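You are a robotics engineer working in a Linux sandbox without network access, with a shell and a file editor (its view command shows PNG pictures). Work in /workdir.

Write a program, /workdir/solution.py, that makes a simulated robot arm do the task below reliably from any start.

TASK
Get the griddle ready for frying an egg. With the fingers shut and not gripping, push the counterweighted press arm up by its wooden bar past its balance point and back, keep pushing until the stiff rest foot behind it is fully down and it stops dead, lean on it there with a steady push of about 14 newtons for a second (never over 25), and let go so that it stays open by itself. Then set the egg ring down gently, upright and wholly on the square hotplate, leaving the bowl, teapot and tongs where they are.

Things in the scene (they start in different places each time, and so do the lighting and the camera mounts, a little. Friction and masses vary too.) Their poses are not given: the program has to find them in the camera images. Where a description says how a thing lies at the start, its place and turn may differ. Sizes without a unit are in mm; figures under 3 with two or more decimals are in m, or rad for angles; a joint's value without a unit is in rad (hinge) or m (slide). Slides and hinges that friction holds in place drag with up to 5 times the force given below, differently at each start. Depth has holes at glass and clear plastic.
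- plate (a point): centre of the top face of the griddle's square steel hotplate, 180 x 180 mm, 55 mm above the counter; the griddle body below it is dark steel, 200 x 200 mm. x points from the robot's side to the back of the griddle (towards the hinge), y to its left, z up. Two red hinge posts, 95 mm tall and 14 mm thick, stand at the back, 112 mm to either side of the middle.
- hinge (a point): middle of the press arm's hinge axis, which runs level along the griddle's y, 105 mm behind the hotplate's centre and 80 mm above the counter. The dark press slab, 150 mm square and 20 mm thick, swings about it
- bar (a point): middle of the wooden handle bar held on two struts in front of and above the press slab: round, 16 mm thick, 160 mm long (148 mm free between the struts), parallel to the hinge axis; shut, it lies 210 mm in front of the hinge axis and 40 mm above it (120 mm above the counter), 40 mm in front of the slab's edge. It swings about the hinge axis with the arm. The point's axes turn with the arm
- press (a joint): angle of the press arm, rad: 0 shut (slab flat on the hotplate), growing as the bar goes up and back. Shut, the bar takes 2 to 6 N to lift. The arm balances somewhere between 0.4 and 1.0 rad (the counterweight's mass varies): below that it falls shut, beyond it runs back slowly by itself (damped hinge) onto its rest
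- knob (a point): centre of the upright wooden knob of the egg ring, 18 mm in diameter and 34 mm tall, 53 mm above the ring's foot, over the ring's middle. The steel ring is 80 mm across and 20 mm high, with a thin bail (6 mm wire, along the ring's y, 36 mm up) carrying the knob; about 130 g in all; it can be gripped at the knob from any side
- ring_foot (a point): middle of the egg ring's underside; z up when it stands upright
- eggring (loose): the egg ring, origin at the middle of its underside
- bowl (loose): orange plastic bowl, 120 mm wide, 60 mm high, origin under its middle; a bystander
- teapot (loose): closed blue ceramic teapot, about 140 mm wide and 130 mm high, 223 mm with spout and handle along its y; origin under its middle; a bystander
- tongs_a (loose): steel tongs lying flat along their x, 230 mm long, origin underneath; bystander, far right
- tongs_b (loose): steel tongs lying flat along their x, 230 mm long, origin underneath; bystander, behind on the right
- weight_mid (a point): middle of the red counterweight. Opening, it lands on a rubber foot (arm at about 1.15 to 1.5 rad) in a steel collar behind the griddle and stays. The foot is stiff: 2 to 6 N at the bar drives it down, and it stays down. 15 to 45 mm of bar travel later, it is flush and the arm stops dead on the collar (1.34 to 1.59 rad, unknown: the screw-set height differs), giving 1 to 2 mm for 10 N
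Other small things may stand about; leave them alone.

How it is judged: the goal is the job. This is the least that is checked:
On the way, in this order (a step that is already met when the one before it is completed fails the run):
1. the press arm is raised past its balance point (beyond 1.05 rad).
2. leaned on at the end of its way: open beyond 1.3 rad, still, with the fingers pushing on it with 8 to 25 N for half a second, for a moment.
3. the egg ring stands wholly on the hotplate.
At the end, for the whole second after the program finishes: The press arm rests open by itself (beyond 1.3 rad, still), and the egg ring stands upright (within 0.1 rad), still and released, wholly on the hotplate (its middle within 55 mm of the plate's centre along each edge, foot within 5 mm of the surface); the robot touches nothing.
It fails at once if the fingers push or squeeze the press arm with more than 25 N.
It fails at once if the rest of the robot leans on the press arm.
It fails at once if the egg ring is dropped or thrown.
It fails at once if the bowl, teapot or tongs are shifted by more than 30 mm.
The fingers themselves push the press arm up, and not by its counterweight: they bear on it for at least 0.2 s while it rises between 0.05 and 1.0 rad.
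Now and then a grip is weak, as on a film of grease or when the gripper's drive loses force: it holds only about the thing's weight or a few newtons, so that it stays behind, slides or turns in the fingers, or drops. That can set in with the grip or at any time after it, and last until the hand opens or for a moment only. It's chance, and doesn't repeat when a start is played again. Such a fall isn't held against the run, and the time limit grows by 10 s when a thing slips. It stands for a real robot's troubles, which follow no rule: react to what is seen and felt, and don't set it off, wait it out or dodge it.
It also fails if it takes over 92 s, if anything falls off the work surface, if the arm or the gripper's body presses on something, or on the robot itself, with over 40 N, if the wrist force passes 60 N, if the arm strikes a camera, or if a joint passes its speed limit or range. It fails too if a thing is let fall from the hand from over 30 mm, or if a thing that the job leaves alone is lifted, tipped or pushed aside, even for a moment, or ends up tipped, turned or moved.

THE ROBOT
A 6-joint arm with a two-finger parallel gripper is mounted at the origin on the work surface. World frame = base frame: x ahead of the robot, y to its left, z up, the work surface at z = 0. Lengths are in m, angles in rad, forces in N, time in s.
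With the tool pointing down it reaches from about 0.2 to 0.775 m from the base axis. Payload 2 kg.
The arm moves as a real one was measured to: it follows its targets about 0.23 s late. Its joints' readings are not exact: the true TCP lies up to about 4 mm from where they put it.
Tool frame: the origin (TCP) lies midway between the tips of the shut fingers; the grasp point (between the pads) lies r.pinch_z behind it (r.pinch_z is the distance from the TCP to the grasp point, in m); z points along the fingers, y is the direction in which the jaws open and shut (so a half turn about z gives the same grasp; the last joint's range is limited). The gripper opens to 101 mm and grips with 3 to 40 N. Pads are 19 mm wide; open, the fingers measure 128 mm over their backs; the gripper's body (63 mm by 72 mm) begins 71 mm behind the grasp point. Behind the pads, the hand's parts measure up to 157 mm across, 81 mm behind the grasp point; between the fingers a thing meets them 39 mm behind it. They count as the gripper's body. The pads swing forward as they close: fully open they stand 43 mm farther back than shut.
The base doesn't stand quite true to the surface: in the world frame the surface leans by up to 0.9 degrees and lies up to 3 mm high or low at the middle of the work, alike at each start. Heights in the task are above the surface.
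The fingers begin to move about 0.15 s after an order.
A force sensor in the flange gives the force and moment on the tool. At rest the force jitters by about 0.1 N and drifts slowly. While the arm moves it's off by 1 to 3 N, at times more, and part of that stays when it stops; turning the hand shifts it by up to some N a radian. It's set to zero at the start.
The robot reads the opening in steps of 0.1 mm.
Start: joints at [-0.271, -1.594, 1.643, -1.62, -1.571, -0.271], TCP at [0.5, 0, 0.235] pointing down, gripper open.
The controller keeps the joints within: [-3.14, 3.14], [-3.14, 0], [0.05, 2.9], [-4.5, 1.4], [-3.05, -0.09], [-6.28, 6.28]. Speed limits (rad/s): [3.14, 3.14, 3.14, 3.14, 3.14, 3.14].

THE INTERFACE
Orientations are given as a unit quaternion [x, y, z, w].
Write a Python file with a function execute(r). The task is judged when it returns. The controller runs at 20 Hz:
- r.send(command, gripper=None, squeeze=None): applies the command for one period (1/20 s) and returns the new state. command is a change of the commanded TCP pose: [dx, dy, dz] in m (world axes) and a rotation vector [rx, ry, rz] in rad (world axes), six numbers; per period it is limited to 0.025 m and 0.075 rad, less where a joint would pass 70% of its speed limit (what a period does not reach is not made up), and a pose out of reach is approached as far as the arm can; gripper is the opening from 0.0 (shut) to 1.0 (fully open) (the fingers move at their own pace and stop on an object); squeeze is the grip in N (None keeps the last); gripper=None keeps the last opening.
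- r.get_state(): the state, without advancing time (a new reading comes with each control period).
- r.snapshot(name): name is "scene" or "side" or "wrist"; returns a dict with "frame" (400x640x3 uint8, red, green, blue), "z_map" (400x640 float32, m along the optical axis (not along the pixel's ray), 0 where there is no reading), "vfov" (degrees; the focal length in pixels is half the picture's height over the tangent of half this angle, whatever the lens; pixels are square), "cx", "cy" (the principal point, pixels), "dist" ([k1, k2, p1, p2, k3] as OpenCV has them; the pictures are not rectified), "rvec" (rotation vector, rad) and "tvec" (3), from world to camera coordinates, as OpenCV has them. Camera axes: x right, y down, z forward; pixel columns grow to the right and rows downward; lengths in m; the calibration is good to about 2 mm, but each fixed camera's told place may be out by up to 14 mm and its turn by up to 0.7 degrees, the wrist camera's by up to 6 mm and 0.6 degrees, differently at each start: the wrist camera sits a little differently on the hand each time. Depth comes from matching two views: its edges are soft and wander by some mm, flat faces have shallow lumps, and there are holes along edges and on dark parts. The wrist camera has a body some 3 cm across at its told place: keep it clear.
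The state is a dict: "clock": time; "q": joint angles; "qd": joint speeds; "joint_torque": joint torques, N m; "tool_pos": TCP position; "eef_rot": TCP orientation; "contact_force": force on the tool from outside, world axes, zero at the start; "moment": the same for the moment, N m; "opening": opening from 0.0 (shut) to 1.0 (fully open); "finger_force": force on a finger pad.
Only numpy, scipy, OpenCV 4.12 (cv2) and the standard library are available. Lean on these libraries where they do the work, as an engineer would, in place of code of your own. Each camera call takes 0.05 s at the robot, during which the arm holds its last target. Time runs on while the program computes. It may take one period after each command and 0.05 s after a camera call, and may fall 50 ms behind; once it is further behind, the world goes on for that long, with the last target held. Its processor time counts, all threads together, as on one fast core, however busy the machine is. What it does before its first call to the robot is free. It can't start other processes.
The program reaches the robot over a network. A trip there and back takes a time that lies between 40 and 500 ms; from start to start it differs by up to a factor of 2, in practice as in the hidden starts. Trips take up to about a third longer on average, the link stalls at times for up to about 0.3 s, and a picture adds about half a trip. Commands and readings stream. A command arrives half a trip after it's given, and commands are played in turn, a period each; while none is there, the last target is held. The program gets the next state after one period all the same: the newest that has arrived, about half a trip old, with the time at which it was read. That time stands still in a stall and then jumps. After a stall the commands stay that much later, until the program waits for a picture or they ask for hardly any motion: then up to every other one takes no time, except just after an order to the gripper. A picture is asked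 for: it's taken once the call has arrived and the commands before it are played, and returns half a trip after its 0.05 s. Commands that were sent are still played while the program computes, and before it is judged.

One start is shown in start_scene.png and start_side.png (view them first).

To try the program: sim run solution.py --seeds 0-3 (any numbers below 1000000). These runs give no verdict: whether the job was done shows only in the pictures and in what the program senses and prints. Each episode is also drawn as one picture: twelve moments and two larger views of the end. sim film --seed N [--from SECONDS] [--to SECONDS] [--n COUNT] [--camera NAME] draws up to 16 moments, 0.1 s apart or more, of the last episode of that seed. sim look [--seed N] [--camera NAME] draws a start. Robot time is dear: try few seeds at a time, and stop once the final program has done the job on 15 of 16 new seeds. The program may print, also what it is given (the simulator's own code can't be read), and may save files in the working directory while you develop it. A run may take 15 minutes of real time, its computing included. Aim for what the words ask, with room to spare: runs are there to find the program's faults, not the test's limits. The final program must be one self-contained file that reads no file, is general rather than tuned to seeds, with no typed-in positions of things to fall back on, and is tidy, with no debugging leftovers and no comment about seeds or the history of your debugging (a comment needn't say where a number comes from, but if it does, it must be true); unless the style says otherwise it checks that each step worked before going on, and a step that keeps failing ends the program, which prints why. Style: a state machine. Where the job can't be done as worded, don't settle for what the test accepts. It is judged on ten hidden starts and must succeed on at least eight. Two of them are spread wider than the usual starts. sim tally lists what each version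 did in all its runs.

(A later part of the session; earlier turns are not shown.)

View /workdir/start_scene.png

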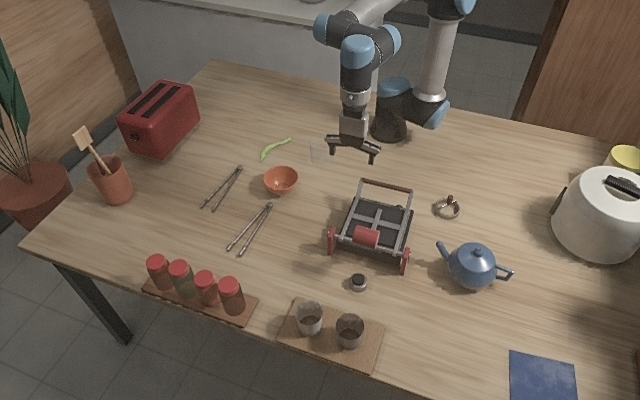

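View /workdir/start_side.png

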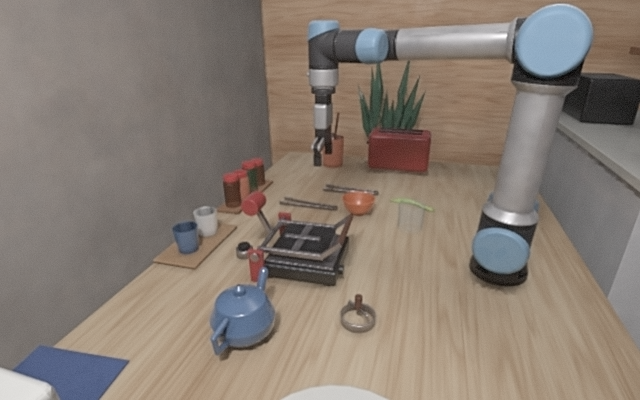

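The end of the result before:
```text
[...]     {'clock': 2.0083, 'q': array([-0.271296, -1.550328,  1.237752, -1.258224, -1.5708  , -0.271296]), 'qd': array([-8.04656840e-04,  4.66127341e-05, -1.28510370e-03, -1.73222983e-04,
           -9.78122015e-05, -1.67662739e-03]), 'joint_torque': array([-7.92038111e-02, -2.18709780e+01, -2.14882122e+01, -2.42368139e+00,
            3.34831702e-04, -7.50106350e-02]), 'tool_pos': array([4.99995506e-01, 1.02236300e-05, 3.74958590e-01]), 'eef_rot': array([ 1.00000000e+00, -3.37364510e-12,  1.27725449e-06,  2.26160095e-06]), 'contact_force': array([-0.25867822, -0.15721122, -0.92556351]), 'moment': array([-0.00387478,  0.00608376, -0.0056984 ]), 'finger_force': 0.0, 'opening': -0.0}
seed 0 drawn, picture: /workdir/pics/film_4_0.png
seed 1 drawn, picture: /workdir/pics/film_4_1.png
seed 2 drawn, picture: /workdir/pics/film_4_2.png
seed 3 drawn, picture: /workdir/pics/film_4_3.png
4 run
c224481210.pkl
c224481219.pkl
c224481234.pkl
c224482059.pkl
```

```bash
cd /workdir; cat > util.py <<'E'
import numpy as np, cv2, pickle, glob
from scipy.spatial.transform import Rotation as Rot
def cloud(s):
    z=s['z_map']; h,w=z.shape; f=h/2/np.tan(np.radians(s['vfov'])/2)
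    K=np.array([[f,0,s['cx']],[0,f,s['cy']],[0,0,1]])
    uv=np.stack(np.meshgrid(np.arange(w),np.arange(h)),-1).reshape(-1,1,2).astype(np.float32)
    n=cv2.undistortPoints(uv,K,s['dist']).reshape(h,w,2)
    P=np.dstack([n*z[...,None],z]); R=cv2.Rodrigues(np.array(s['rvec']))[0]
    return (P-s['tvec'])@R, z>0
def hm(s,lo=-.01,hi=.2):
    P,ok=cloud(s); im=cv2.applyColorMap((np.clip((P[...,2]-lo)/(hi-lo),0,1)*255).astype(np.uint8),cv2.COLORMAP_TURBO); im[~ok]=0; return im
E
python3 - <<'E'
from util import *
fs=sorted(glob.glob('data/c*.pkl'))
for i,f in enumerate(fs):
    D=pickle.load(open(f,'rb'))
    rows=[np.hstack([D[n]['frame'][...,::-1],hm(D[n])]) for n in('scene','side','wrist','w1')]
    cv2.imwrite('pics/d%d.png'%i,np.vstack(rows))
    for n in('scene','side','wrist'):
        R=cv2.Rodrigues(D[n]['rvec'])[0]; print(n,-R.T@D[n]['tvec'],R[2])
for s in D['log']: print(round(s['clock'],3),s['tool_pos'].round(4),s['contact_force'].round(2),round(s['opening'],3))
E
```

View /workdir/pics/d0.png

View /workdir/pics/d1.png

```text
scene [1.36197283 0.21890705 1.06474054] [-0.65032809 -0.20288942 -0.73205823]
side [0.22871426 0.96025859 0.58513822] [ 0.24672044 -0.88099656 -0.40370048]
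wrist [0.59734372 0.01137704 0.40811678] [-4.23463398e-01 -4.87276490e-04 -9.05913082e-01]
scene [1.3716473  0.25427702 1.08597117] [-0.63959445 -0.23232117 -0.73276587]
side [0.22819323 0.96831346 0.60874209] [ 0.25943089 -0.87207959 -0.41493711]
wrist [0.59734082 0.01138102 0.40811895] [-4.23463321e-01 -4.87276805e-04 -9.05913118e-01]
scene [1.37409778 0.2392621  1.0887574 ] [-0.63760628 -0.22910704 -0.7355054 ]
side [0.20854367 0.97791957 0.57329372] [ 0.2525805  -0.89566774 -0.36603605]
wrist [0.59734289 0.01137684 0.40811623] [-4.23463354e-01 -4.87191927e-04 -9.05913103e-01]
scene [1.35570902 0.24033804 1.10922933] [-0.6405788  -0.2154009  -0.73706258]
side [0.22913525 0.94638634 0.56870892] [ 0.252728   -0.88071874 -0.40057841]
wrist [0.59734315 0.01137501 0.40811487] [-4.23463321e-01 -4.87276805e-04 -9.05913118e-01]
0.4 [0.5   0.    0.235] [0.08 0.15 0.1 ] 1.0
0.45 [0.5   0.    0.235] [ 0.21 -0.06  0.16] 1.0
0.5 [0.4999 0.     0.2355] [-0.02  0.   -0.77] 1.0
0.55 [4.998e-01 1.000e-04 2.378e-01] [-0.27  0.17 -2.2 ] 1.0
0.6 [0.4999 0.     0.2423] [-0.83 -0.14 -1.26] 0.974
0.65 [0.5    0.     0.2484] [-0.46  1.31 -0.7 ] 0.938
0.7 [ 0.5002 -0.      0.2558] [-1.28 -0.02 -0.74] 0.894
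0.75 [ 5.003e-01 -1.000e-04  2.640e-01] [-1.82 -0.86  0.33] 0.841
0.8 [ 5.005e-01 -1.000e-04  2.729e-01] [-0.84  0.47 -1.16] 0.78
0.85 [ 5.006e-01 -1.000e-04  2.821e-01] [ 0.2  -1.26 -0.26] 0.712
0.9 [ 5.007e-01 -2.000e-04  2.916e-01] [-0.82 -0.63 -0.87] 0.637
0.95 [ 5.007e-01 -2.000e-04  3.013e-01] [-0.78 -1.1  -1.24] 0.556
1.0 [ 5.008e-01 -2.000e-04  3.111e-01] [ 0.22  0.38 -1.4 ] 0.469
1.05 [ 5.008e-01 -2.000e-04  3.210e-01] [-0.2   0.25 -0.3 ] 0.385
1.1 [ 5.008e-01 -2.000e-04  3.309e-01] [ 0.03  0.06 -0.95] 0.321
1.15 [ 5.009e-01 -2.000e-04  3.409e-01] [ 0.63  0.2  -0.53] 0.257
1.2 [ 5.009e-01 -2.000e-04  3.504e-01] [ 1.09  1.28 -0.16] 0.194
1.25 [ 5.009e-01 -2.000e-04  3.580e-01] [-0.47  0.1   0.6 ] 0.132
1.3 [ 5.007e-01 -2.000e-04  3.635e-01] [-1.21 -0.17  0.26] 0.068
1.35 [ 5.005e-01 -1.000e-04  3.673e-01] [-0.39  0.41 -0.73] 0.008
1.4 [ 5.004e-01 -1.000e-04  3.699e-01] [ 0.02  1.17 -0.69] 0.0
1.45 [ 5.003e-01 -1.000e-04  3.716e-01] [-0.11 -0.23 -0.11] -0.0
1.5 [ 0.5002 -0.      0.3728] [-0.04  0.53 -0.36] -0.0
1.55 [ 0.5001 -0.      0.3735] [-0.07  0.22 -0.27] -0.0
1.6 [ 0.5001 -0.      0.374 ] [-0.17  0.67 -0.58] -0.0
1.65 [ 0.5    -0.      0.3744] [ 0.15  0.63 -0.2 ] -0.0
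1.7 [0.5    0.     0.3746] [ 0.12  0.13 -0.6 ] -0.0
1.75 [ 0.5    -0.      0.3747] [ 0.48  0.42 -0.86] -0.0
1.8 [0.5    0.     0.3748] [ 0.14  0.29 -0.6 ] -0.0
1.85 [0.5    0.     0.3749] [ 0.37  0.66 -0.72] -0.0
```

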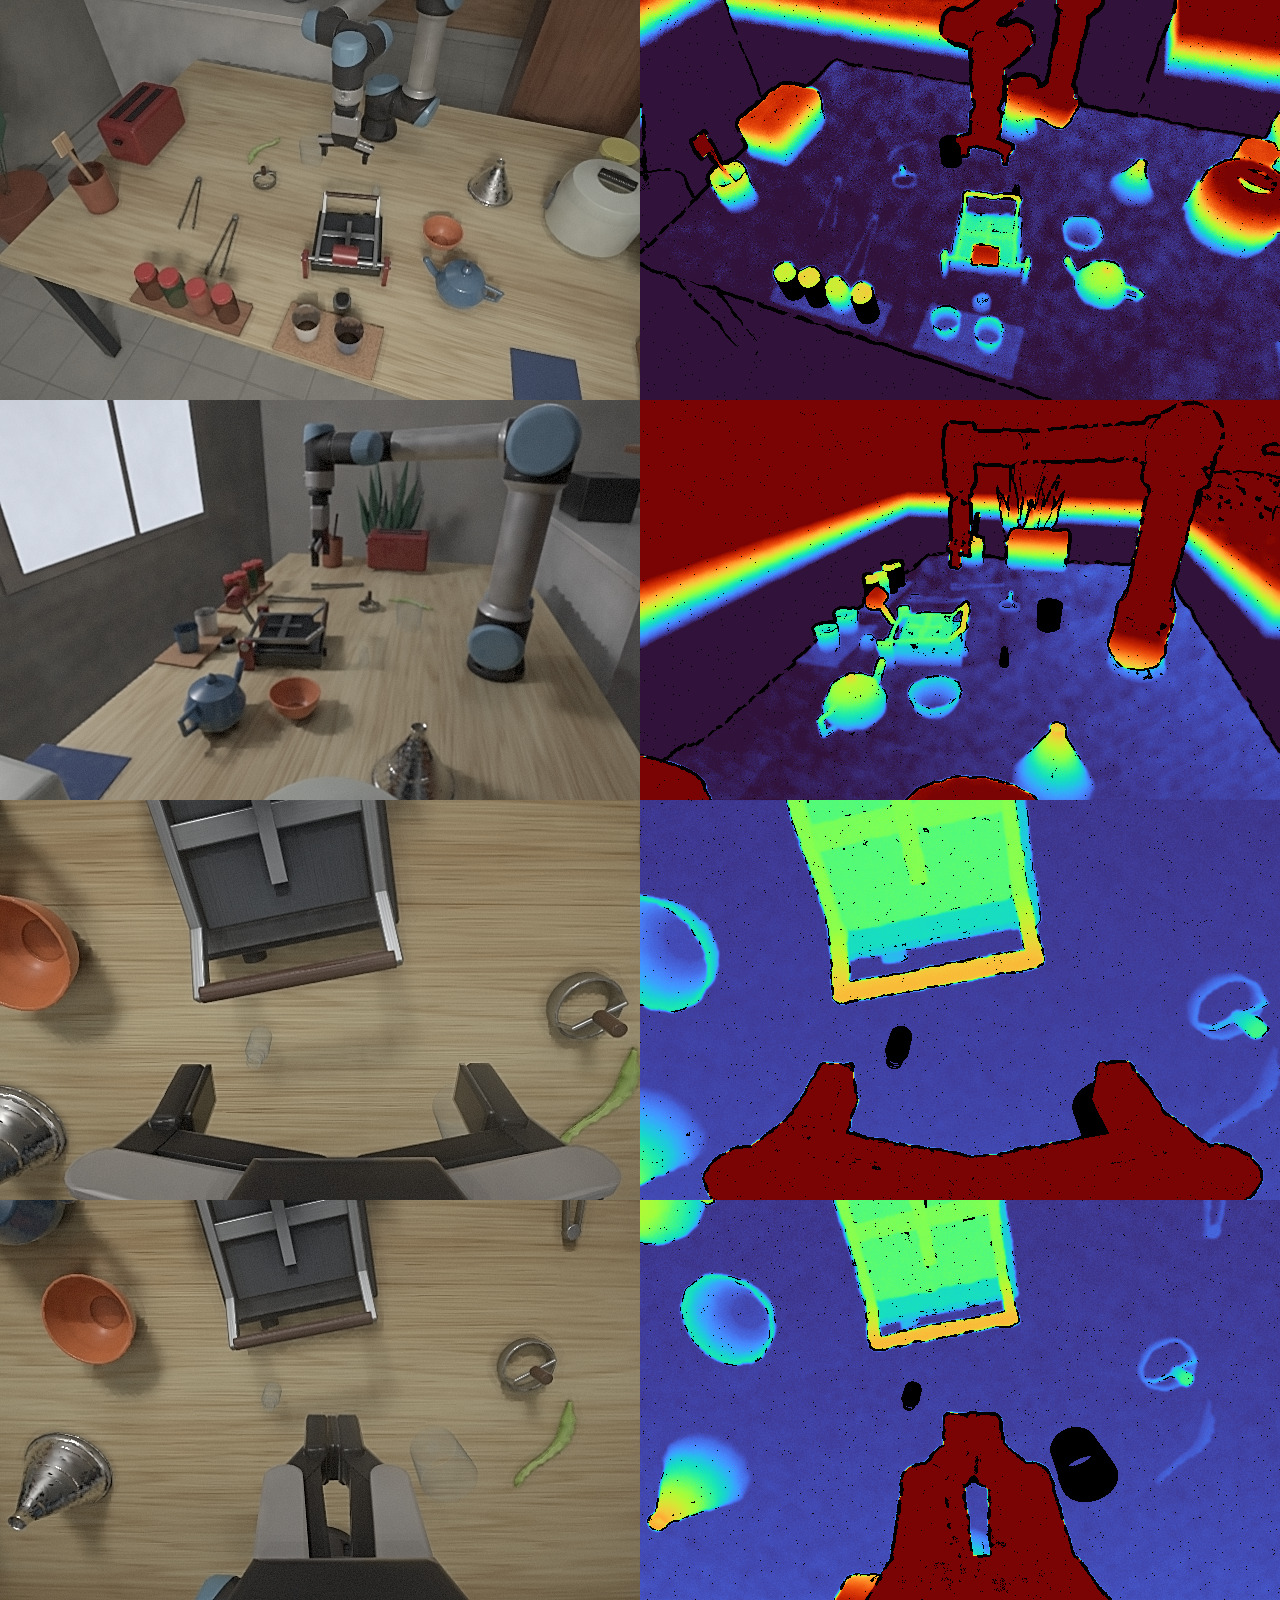

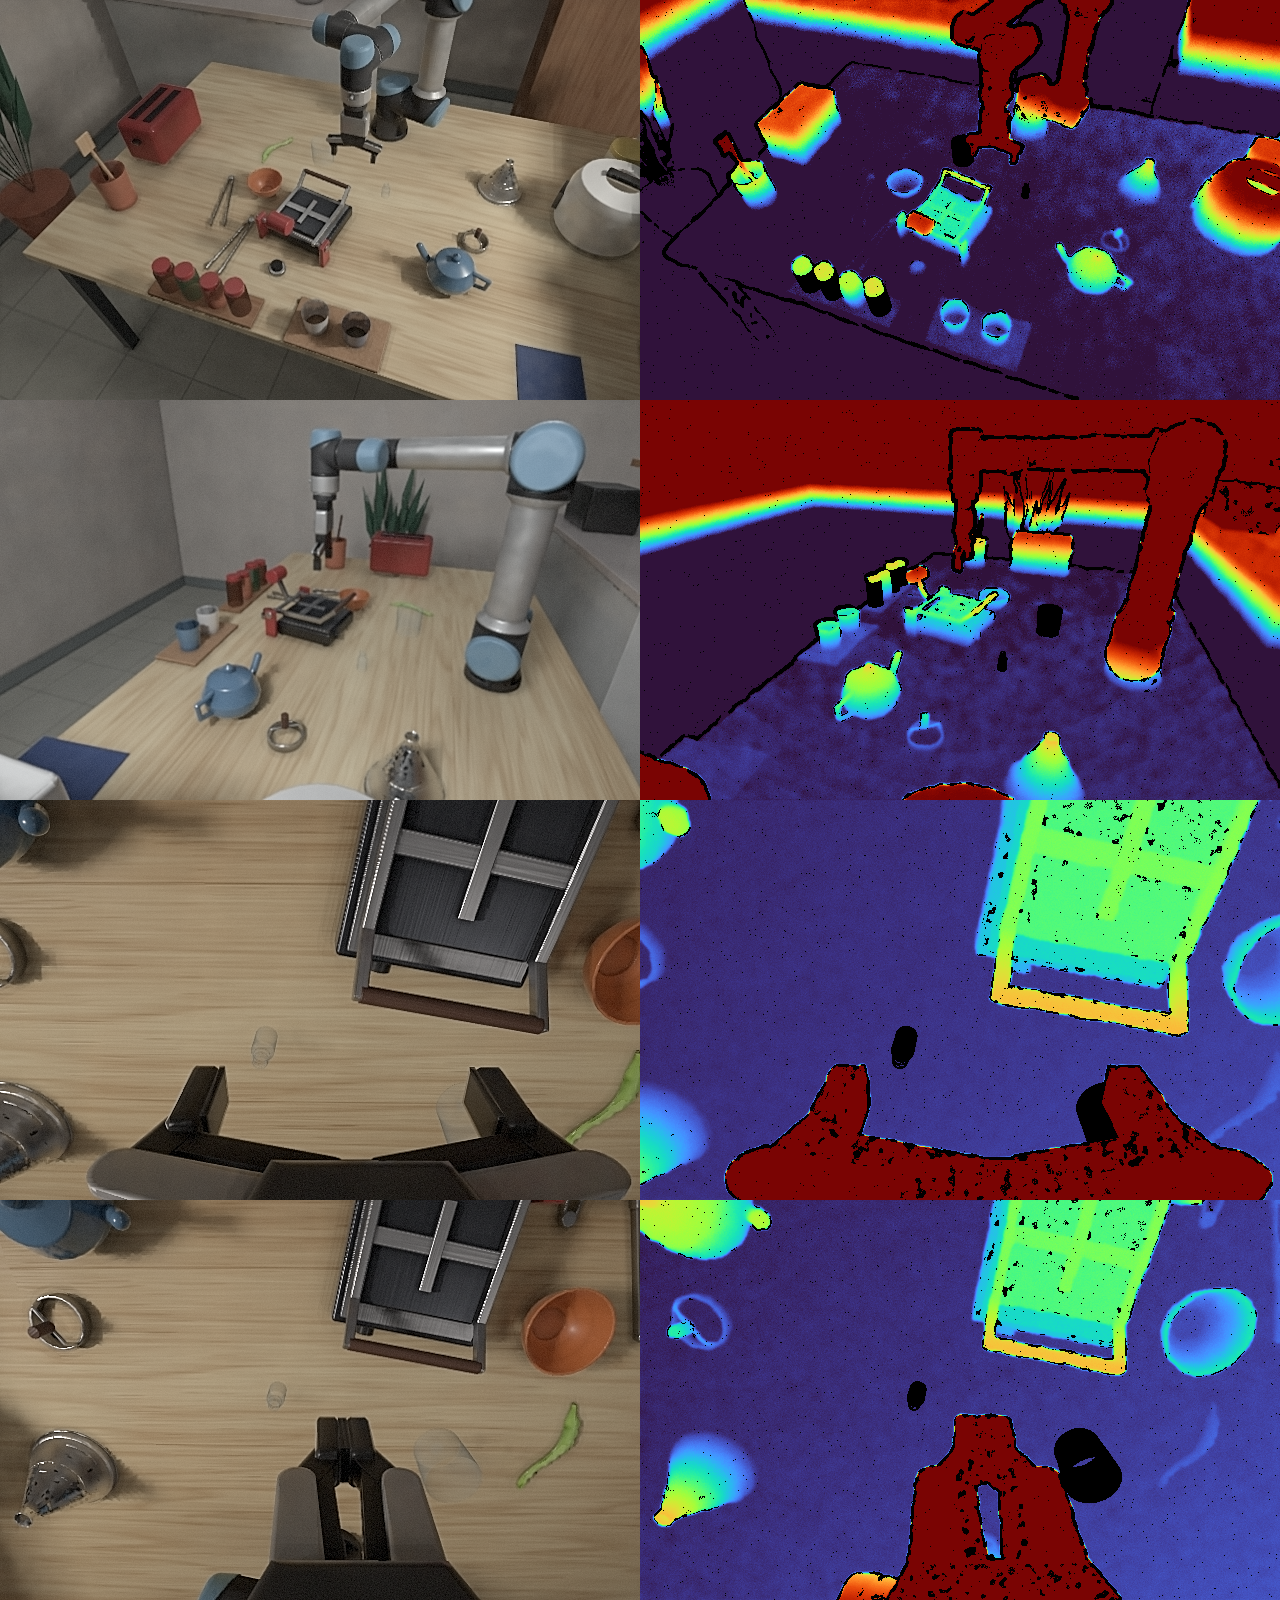

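```bash
cd /workdir; cat >> util.py <<'E'
def top(P,C,x0,x1,y0,y1,res,lo=-.01,hi=.2):
    H=int((x1-x0)/res);W=int((y1-y0)/res)
    i=((x1-P[:,0])/res).astype(int);j=((y1-P[:,1])/res).astype(int)
    m=(i>=0)&(i<H)&(j>=0)&(j<W);o=np.argsort(P[m,2]);i=i[m][o];j=j[m][o]
    im=np.zeros((H,W,3),np.uint8)
    im[i,j]=cv2.applyColorMap((np.clip((P[m,2][o]-lo)/(hi-lo),0,1)*255).astype(np.uint8),cv2.COLORMAP_TURBO)[:,0] if C is None else C[m][o][:,::-1]
    return im
E
python3 - <<'E'
from util import *
fs=sorted(glob.glob('data/c*.pkl'))
rows=[]
for i,f in enumerate(fs):
    D=pickle.load(open(f,'rb'))
    P,ok=cloud(D['w1']); s=D['s1']; T=(P[ok]-s['tool_pos'])@Rot.from_quat(s['eef_rot']).as_matrix()
    m=(T[:,2]<0.02)&(np.abs(T[:,1])<.08); T=T[m]; C=D['w1']['frame'][ok][m]
    a=top(T[:,[2,1,0]],None,-.1,.02,-.06,.06,.0005,-.01,.04)
    b=top(T[:,[2,0,1]],None,-.1,.02,-.06,.06,.0005,-.05,.05)
    c=top(T[:,[2,1,0]],C,-.1,.02,-.06,.06,.0005)
    rows.append(np.vstack([a,b,c]))
    print('tipz',np.percentile(T[T[:,2]>-.02,2],[95,99]))
    for z in np.arange(-.07,.01,.005):
        k=(T[:,2]>z)&(T[:,2]<z+.005)
        if k.sum()>5: print(round(z,3),'x',(np.percentile(T[k,0],[10,50,90])*1e3).round(1),'y',(np.percentile(T[k,1],[1,99])*1e3).round(1))
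    P,ok=cloud(D['wrist']); Q=P[ok]; b=Q[(Q[:,2]>.118)&(Q[:,2]<.14)&(Q[:,0]>.4)&(Q[:,0]<.6)&(abs(Q[:,1])<.25)]; print('bar',np.median(b,0))
cv2.imwrite('pics/f.png',cv2.resize(np.hstack(rows),None,fx=1.5,fy=1.5,interpolation=0))
E
for s in $(seq 10 25); do sim look --seed $s --camera scene; done | awk '{print $2}' > l.txt
python3 - <<'E'
import cv2,numpy as np
ims=[cv2.imread(l.strip())[90:360,160:560] for l in open('/workdir/l.txt')]
cv2.imwrite('/workdir/pics/m.png',np.vstack([np.hstack(ims[i:i+4]) for i in range(0,16,4)]))
E
```

View /workdir/pics/f.png

View /workdir/pics/m.png

```text
tipz [0.00207428 0.0118946 ]
-0.07 x [3.5 7.8 8.6] y [-30.3  23.7]
-0.065 x [3.6 7.9 8.7] y [-30.8  23.3]
-0.06 x [3.5 7.8 8.6] y [-31.5  24.1]
-0.055 x [3.6 7.8 8.6] y [-32.6  24.6]
-0.05 x [3.4 4.7 8.1] y [-32.7  24.3]
-0.045 x [0.8 4.3 5. ] y [-31.6  21.1]
-0.04 x [-4.7  4.2  5.9] y [-23.2  18.2]
-0.035 x [-5.9  5.2  8.2] y [-20.2  14.6]
-0.03 x [3.5 7.8 8.5] y [-35.5  18.3]
-0.025 x [6.4 7.8 8.6] y [-22.   19.6]
-0.02 x [6.8 8.  8.7] y [-35.2  22.1]
-0.015 x [6.7 8.  8.5] y [-18.7  23.9]
-0.01 x [6.8 7.8 8.4] y [-16.9  11.3]
-0.005 x [-39.    5.8   7.4] y [-18.4  14.8]
0.0 x [-40.7   3.7   5.2] y [-45.2  27.6]
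0.005 x [-15.1   0.2   2.2] y [-18.   15.2]
bar [0.48438727 0.02500926 0.12837202]
tipz [0.00598537 0.01553966]
-0.07 x [0.7 5.1 5.9] y [-26.1  28.4]
-0.065 x [0.9 5.1 6. ] y [-26.6  28.6]
-0.06 x [0.7 5.1 5.9] y [-26.8  29. ]
-0.055 x [0.6 5.1 5.9] y [-26.5  28.2]
-0.05 x [0.4 3.5 5.7] y [-26.3  31.1]
-0.045 x [-2.6  1.7  2.8] y [-26.8  30.4]
-0.04 x [-6.5  1.5  2.2] y [-18.4  21.8]
-0.035 x [-7.9  2.1  5.3] y [-17.6  21.7]
-0.03 x [-9.4  4.6  6. ] y [-15.4  20.5]
-0.025 x [4.2 5.4 6.1] y [-13.9  35.9]
-0.02 x [3.5 5.5 6.1] y [-18.3  31.1]
-0.015 x [4.  5.5 6.1] y [-21.6  17.4]
-0.01 x [4.2 5.4 6.1] y [-19.4  16.7]
-0.005 x [-2.8  4.9  5.8] y [-14.6  34.8]
0.0 x [-40.9   1.9   3.7] y [-32.9  37.2]
0.005 x [-84.2  -1.    1.4] y [-43.4  36.8]
bar [ 0.45350056 -0.09841822  0.12699504]
tipz [0.0037982  0.01568324]
-0.07 x [ 5.9 10.5 11.3] y [-26.9  28. ]
-0.065 x [ 5.8 10.4 11.2] y [-27.1  27.3]
-0.06 x [ 5.9 10.5 11.3] y [-26.9  27.8]
-0.055 x [ 5.9 10.3 11.1] y [-27.5  27.7]
-0.05 x [ 5.2  6.9 10.4] y [-26.9  26.7]
-0.045 x [0.2 6.6 7.4] y [-31.1  22.6]
-0.04 x [-1.9  6.9  9. ] y [-18.1  18.3]
-0.035 x [-4.5  7.7 11. ] y [-16.9  15.5]
-0.03 x [ 1.5 10.5 11.3] y [-24.8  20.1]
-0.025 x [ 9.4 10.5 11.1] y [-13.7  15.9]
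-0.02 x [ 9.5 10.5 11. ] y [-12.4  14.7]
-0.015 x [ 9.3 10.4 11.1] y [-12.9  17.5]
-0.01 x [ 8.2 10.2 10.9] y [-17.2  16.5]
-0.005 x [-49.7   8.3   9.2] y [-54.4  23.4]
0.0 x [-34.1   5.1   7. ] y [-19.5  16.2]
0.005 x [-92.1 -10.1   4.2] y [-40.   18.9]
bar [0.45814086 0.02219807 0.12824442]
tipz [0.00404193 0.01408351]
-0.07 x [2.8 7.2 8. ] y [-24.7  30.1]
-0.065 x [2.7 7.1 7.9] y [-24.9  29.6]
-0.06 x [2.9 7.1 7.9] y [-26.4  29.6]
-0.055 x [2.8 6.9 7.7] y [-26.7  34.6]
-0.05 x [2.2 3.8 7.1] y [-23.7  28. ]
-0.045 x [-3.6  3.6  4.4] y [-22.4  29. ]
-0.04 x [-5.3  3.7  6.2] y [-17.4  23.3]
-0.035 x [-7.3  4.6  7.7] y [-14.8  17.4]
-0.03 x [1.7 7.2 7.9] y [-30.   25.1]
-0.025 x [5.1 7.2 7.9] y [-28.7  19.4]
-0.02 x [5.7 7.3 8. ] y [-23.   24.7]
-0.015 x [6.1 7.2 7.8] y [-13.4  19. ]
-0.01 x [4.6 6.8 7.6] y [-10.9  37. ]
-0.005 x [-2.4  5.9  6.4] y [-10.9  49.5]
0.0 x [-31.3   1.2   3.1] y [-22.1  18.9]
0.005 x [-47.1  -0.    1. ] y [-35.1  59.3]
bar [ 0.44924836 -0.03319718  0.12921217]
```

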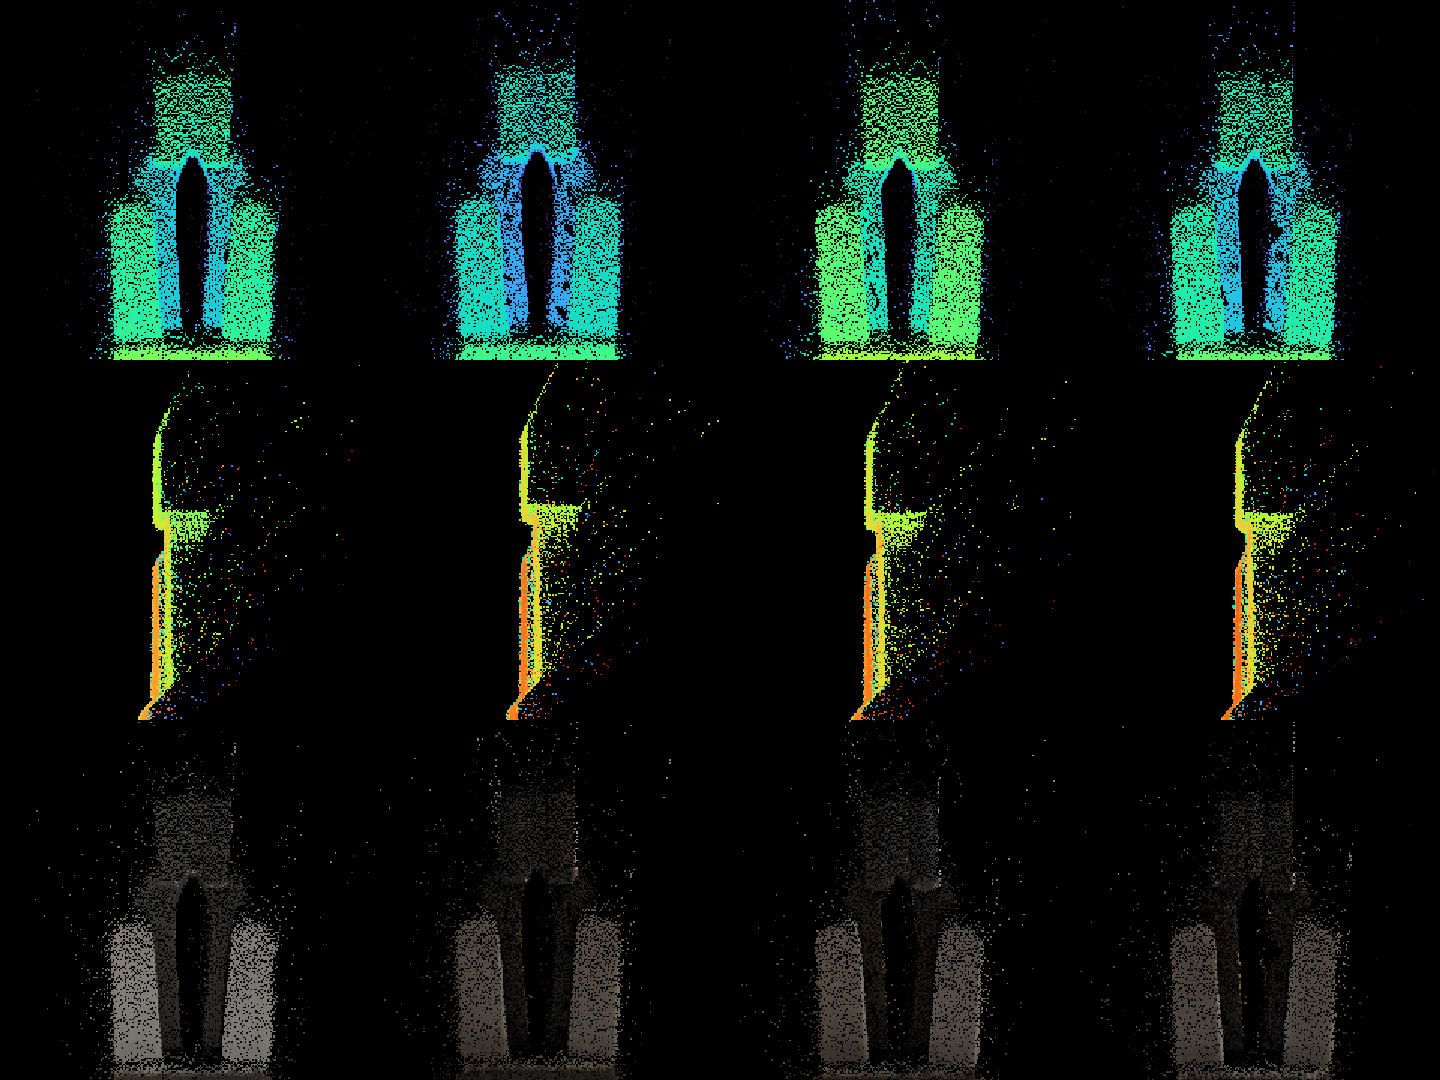

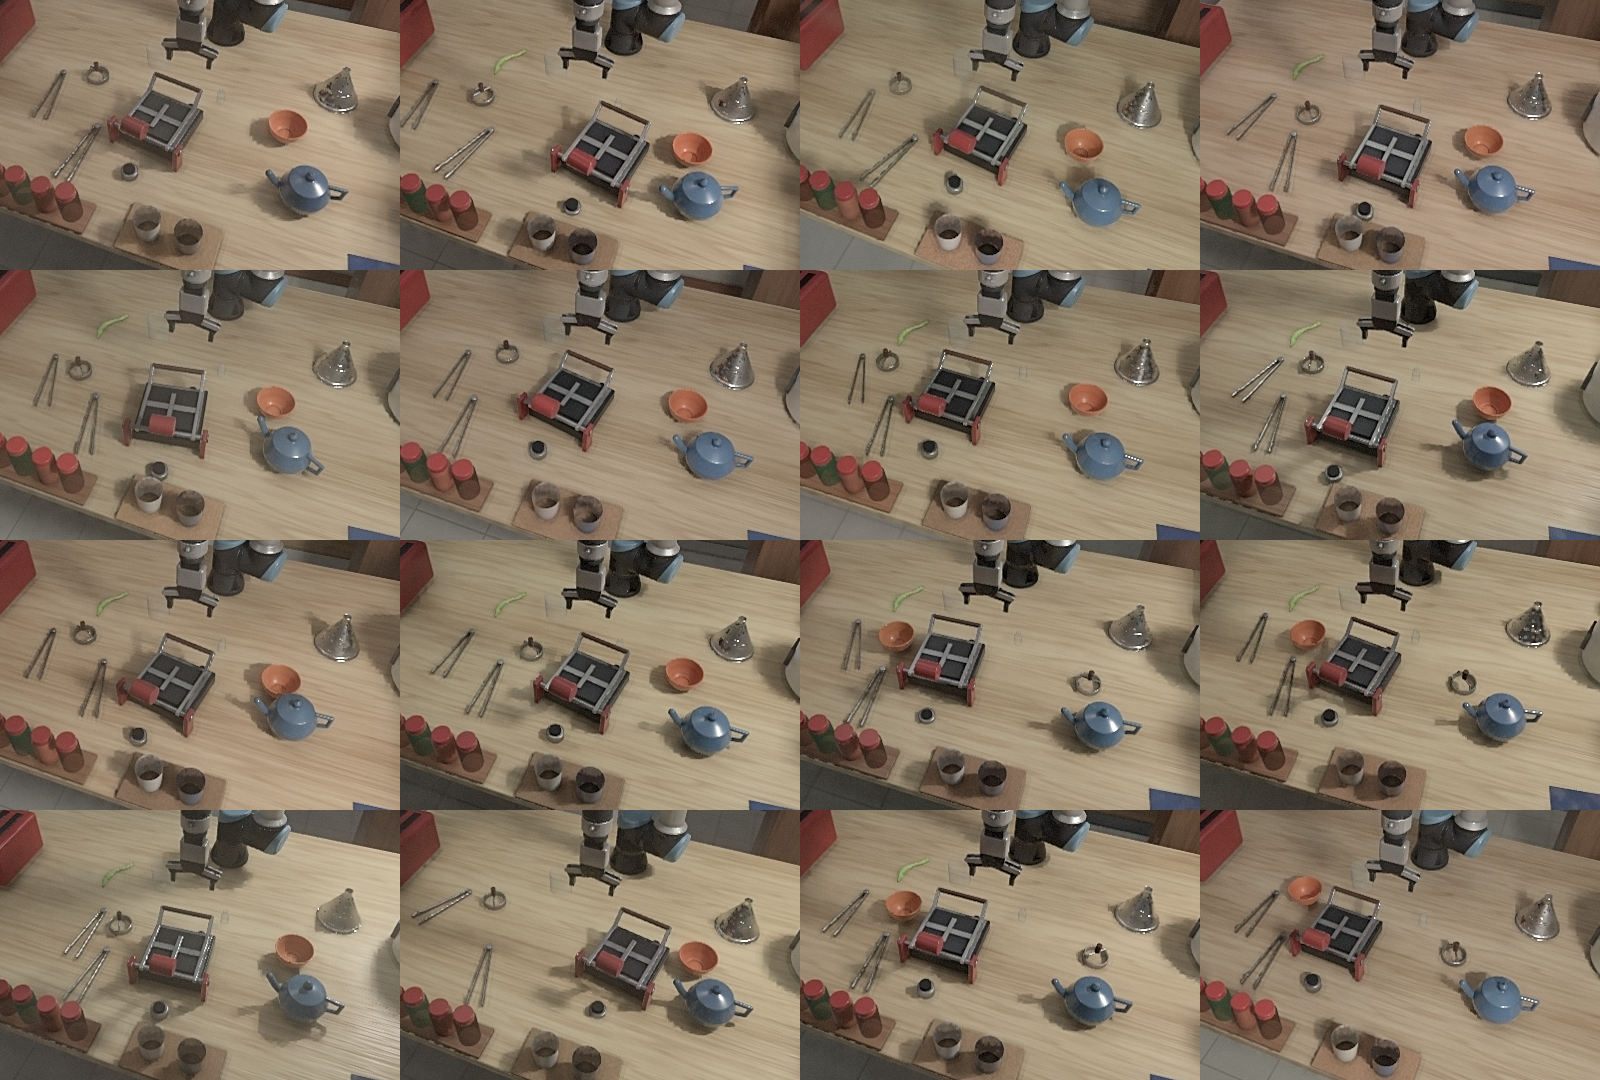

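```bash
cd /workdir; cat > kin.py <<'E'
import numpy as np
from scipy.spatial.transform import Rotation as Rot
from scipy.optimize import least_squares
def T(p=(0,0,0),ax=None,a=0):
    M=np.eye(4);M[:3,3]=p
    if ax is not None:M[:3,:3]=Rot.from_euler(ax,a).as_matrix()
    return M
def fk(q):
    F=[T((0,0,.163),'z',q[0])]
    F.append(F[-1]@T((0,.138,0),'y',np.pi/2+q[1]))
    F.append(F[-1]@T((0,-.131,.425),'y',q[2]))
    F.append(F[-1]@T((0,0,.392),'y',np.pi/2+q[3]))
    F.append(F[-1]@T((0,.127,0),'z',q[4]))
    F.append(F[-1]@T((0,0,.1),'y',q[5]))
    F.append(F[-1]@T((0,.3335,0))@X)
    return F
X=np.eye(4);q0=np.array([-0.271296,-1.5939,1.6434,-1.6203,-1.5708,-0.271296])
X[:3,:3]=fk(q0)[-1][:3,:3].T@np.diag([1,-1,-1])
def ik(p,R,q=q0):
    def e(q):
        M=fk(q)[-1];return np.r_[M[:3,3]-p,.3*Rot.from_matrix(M[:3,:3]@R.T).as_rotvec()]
    s=least_squares(e,q);return s.x,np.linalg.norm(s.fun)
caps=[(0,(0,0,-.163),(0,0,.02),.065),(1,(0,-.1,0),(0,.02,0),.06),(1,(0,0,0),(0,0,.4),.05),(2,(0,0,.01),(0,0,.39),.04),(3,(0,-.02,0),(0,.12,0),.042),(4,(0,0,-.01),(0,0,.11),.042),(4,(0,-.02,.1),(0,.06,.1),.042),(6,(0,0,-.25),(0,0,-.11),.045),(6,(.097,-.011,-.173),(.097,-.011,-.173),.025)]
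def clear(q):
    F=fk(q);S=[]
    for i,a,b,r in caps:
        P=np.linspace(a,b,20)@F[i][:3,:3].T+F[i][:3,3];S.append((P,r))
    d=min((np.linalg.norm(S[i][0][:,None]-S[j][0],axis=2).min()-S[i][1]-S[j][1],i,j) for i,j in [(i,j) for i in range(3) for j in range(4,9)]+[(3,7),(3,8)])
    return d,min(s[0][:,2].min()-s[1] for s in S[3:7])
def ori(yaw,al): return (Rot.from_euler('z',yaw)*Rot.from_euler('y',-al)).as_matrix()@np.diag([1,-1,-1])
E
python3 - <<'E'
from kin import *
np.set_printoptions(precision=2,suppress=True)
print(fk(q0)[-1], fk([-0.271296,-1.550328,1.237776,-1.258248,-1.5708,-0.271296])[-1][:3,3])
for bx,by,yaw in [(.41,0,0),(.43,-.1,-.3),(.43,-.1,.3),(.43,.05,.3),(.43,.05,-.3),(.46,0,0),(.5,0,0)]:
  q=q0
  for al in (30,35,40,45,50,55):
    R=ori(yaw,np.radians(al));p=np.array([bx,by,.12])+R@[-.028,0,-.01]
    q,e=ik(p,R,q);c=clear(q);print(bx,by,yaw,al,q,round(e,4),np.round(c[0],3),round(c[1],3))
for al in (0,10,20,30):
  for x in (.7,.76,.8):
    q,e=ik([x,0,.275],ori(0,np.radians(al)));print(al,x,q,round(e,4))
E
```

```text
[[ 1.    0.    0.    0.5 ]
 [-0.   -1.   -0.    0.  ]
 [-0.   -0.   -1.    0.23]
 [ 0.    0.    0.    1.  ]] [0.5  0.   0.37]
0.41 0 0 30 [-0.68 -2.37  2.62 -2.25 -1.25 -0.61] 0.0 [0.09 0.   4.  ] 0.31
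0.41 0 0 35 [-0.78 -2.49  2.7  -2.23 -1.15 -0.68] 0.0 [0.06 0.   4.  ] 0.294
0.41 0 0 40 [-0.93 -2.67  2.76 -2.13 -1.03 -0.79] 0.0 [0.03 0.   4.  ] 0.274
0.41 0 0 45 [-1.14 -2.96  2.79 -1.8  -0.87 -1.  ] 0.0 [0.02 0.   4.  ] 0.202
0.41 0 0 50 [-1.57 -3.3   2.69 -0.95 -0.71 -1.57] 0.0042 [-0.  1.  7.] 0.06
0.41 0 0 55 [-1.57 -3.36  2.72 -0.93 -0.64 -1.57] 0.018 [-0.01  1.    7.  ] 0.035
0.43 -0.1 -0.3 30 [-0.75 -2.18  2.58 -2.46 -1.35 -0.39] 0.0 [0.1 0.  4. ] 0.31
0.43 -0.1 -0.3 35 [-0.8  -2.24  2.67 -2.55 -1.29 -0.42] 0.0 [0.07 0.   4.  ] 0.286
0.43 -0.1 -0.3 40 [-0.87 -2.31  2.76 -2.63 -1.21 -0.46] 0.0 [0.04 0.   4.  ] 0.26
0.43 -0.1 -0.3 45 [-0.96 -2.39  2.84 -2.7  -1.12 -0.5 ] 0.0 [-0.  0.  4.] 0.233
0.43 -0.1 -0.3 50 [-1.08 -2.51  2.93 -2.7  -1.   -0.56] 0.0 [-0.03  0.    4.  ] 0.206
0.43 -0.1 -0.3 55 [-1.24 -2.83  2.99 -2.44 -0.85 -0.67] 0.0 [-0.06  0.    4.  ] 0.181
0.43 -0.1 0.3 30 [-1.06 -2.08  2.45 -2.06 -1.06 -1.33] 0.0 [0.12 3.   7.  ] 0.31
0.43 -0.1 0.3 35 [-1.15 -2.12  2.51 -2.04 -0.96 -1.43] 0.0 [0.13 3.   7.  ] 0.294
0.43 -0.1 0.3 40 [-1.25 -2.16  2.56 -1.99 -0.87 -1.54] 0.0 [0.11 0.   4.  ] 0.277
0.43 -0.1 0.3 45 [-1.34 -2.18  2.6  -1.92 -0.79 -1.67] 0.0 [0.1 0.  4. ] 0.259
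0.43 -0.1 0.3 50 [-1.43 -2.19  2.64 -1.84 -0.71 -1.81] 0.0 [0.08 0.   4.  ] 0.239
0.43 -0.1 0.3 55 [-1.51 -2.18  2.67 -1.74 -0.65 -1.97] 0.0 [0.07 0.   4.  ] 0.218
0.43 0.05 0.3 30 [-0.62 -2.24  2.57 -2.24 -1.16 -0.85] 0.0 [0.11 0.   4.  ] 0.31
0.43 0.05 0.3 35 [-0.72 -2.33  2.64 -2.23 -1.06 -0.93] 0.0 [0.08 0.   4.  ] 0.294
0.43 0.05 0.3 40 [-0.84 -2.44  2.71 -2.18 -0.95 -1.03] 0.0 [0.05 0.   4.  ] 0.277
0.43 0.05 0.3 45 [-0.99 -2.58  2.77 -2.03 -0.82 -1.18] 0.0 [0.03 0.   4.  ] 0.259
0.43 0.05 0.3 50 [-1.15 -2.76  2.8  -1.75 -0.71 -1.39] 0.0 [0.01 0.   4.  ] 0.239
0.43 0.05 0.3 55 [-1.35 -2.95  2.79 -1.3  -0.62 -1.71] 0.0 [0.01 1.   7.  ] 0.204
0.43 0.05 -0.3 30 [-0.11 -2.08  2.55 -2.57 -1.67  0.16] 0.0 [0.09 3.   7.  ] 0.307
0.43 0.05 -0.3 35 [-0.09 -2.08  2.63 -2.72 -1.69  0.17] 0.0 [0.09 0.   4.  ] 0.281
0.43 0.05 -0.3 40 [-0.06 -2.06  2.71 -2.9  -1.72  0.18] 0.0 [0.06 0.   4.  ] 0.254
0.43 0.05 -0.3 45 [-0.04 -2.    2.78 -3.12 -1.76  0.19] 0.0 [0.03 0.   4.  ] 0.225
0.43 0.05 -0.3 50 [-0.01 -1.87  2.85 -3.4  -1.79  0.19] 0.0 [0.01 0.   4.  ] 0.195
0.43 0.05 -0.3 55 [ 0.03 -1.64  2.9  -3.77 -1.84  0.19] 0.0 [-0.01  0.    4.  ] 0.164
0.46 0 0 30 [-0.53 -2.1   2.55 -2.48 -1.31 -0.47] 0.0 [0.11 3.   7.  ] 0.31
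0.46 0 0 35 [-0.59 -2.15  2.64 -2.58 -1.24 -0.5 ] 0.0 [0.08 0.   4.  ] 0.288
0.46 0 0 40 [-0.66 -2.2   2.73 -2.68 -1.16 -0.54] 0.0 [0.05 0.   4.  ] 0.262
0.46 0 0 45 [-0.75 -2.25  2.81 -2.77 -1.07 -0.58] 0.0 [0.01 0.   4.  ] 0.236
0.46 0 0 50 [-0.85 -2.3   2.9  -2.85 -0.96 -0.63] 0.0 [-0.02  0.    4.  ] 0.209
0.46 0 0 55 [-0.97 -2.37  2.99 -2.87 -0.83 -0.7 ] 0.0 [-0.06  0.    4.  ] 0.183
0.5 0 0 30 [-0.46 -1.94  2.48 -2.59 -1.35 -0.4 ] 0.0 [0.11 3.   7.  ] 0.31
0.5 0 0 35 [-0.5  -1.96  2.57 -2.73 -1.29 -0.42] 0.0 [0.11 2.   5.  ] 0.286
0.5 0 0 40 [-0.55 -1.97  2.65 -2.88 -1.23 -0.44] 0.0 [0.08 0.   4.  ] 0.259
0.5 0 0 45 [-0.6  -1.95  2.74 -3.05 -1.16 -0.45] 0.0 [0.05 0.   4.  ] 0.231
0.5 0 0 50 [-0.66 -1.88  2.82 -3.27 -1.08 -0.46] 0.0 [0.01 0.   4.  ] 0.202
0.5 0 0 55 [-0.72 -1.73  2.91 -3.56 -1.   -0.47] 0.0 [-0.01  0.    4.  ] 0.172
0 0.7 [-0.19 -1.08  0.89 -1.39 -1.57 -0.19] 0.0
0 0.76 [-0.18 -0.87  0.55 -1.25 -1.57 -0.18] 0.0
0 0.8 [-0.17 -0.57  0.   -1.   -1.57 -0.17] 0.0021
10 0.7 [-0.21 -1.24  1.19 -1.69 -1.53 -0.21] 0.0
10 0.76 [-0.19 -1.08  0.95 -1.62 -1.54 -0.19] 0.0
10 0.8 [-0.18 -0.95  0.75 -1.54 -1.54 -0.18] 0.0
20 0.7 [-0.23 -1.37  1.43 -1.97 -1.49 -0.22] 0.0
20 0.76 [-0.21 -1.22  1.24 -1.93 -1.5  -0.2 ] 0.0
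20 0.8 [-0.2  -1.12  1.09 -1.89 -1.5  -0.19] 0.0
30 0.7 [-0.25 -1.47  1.65 -2.26 -1.44 -0.22] 0.0
30 0.76 [-0.23 -1.32  1.48 -2.24 -1.46 -0.2 ] 0.0
30 0.8 [-0.21 -1.23  1.35 -2.21 -1.46 -0.19] 0.0
```

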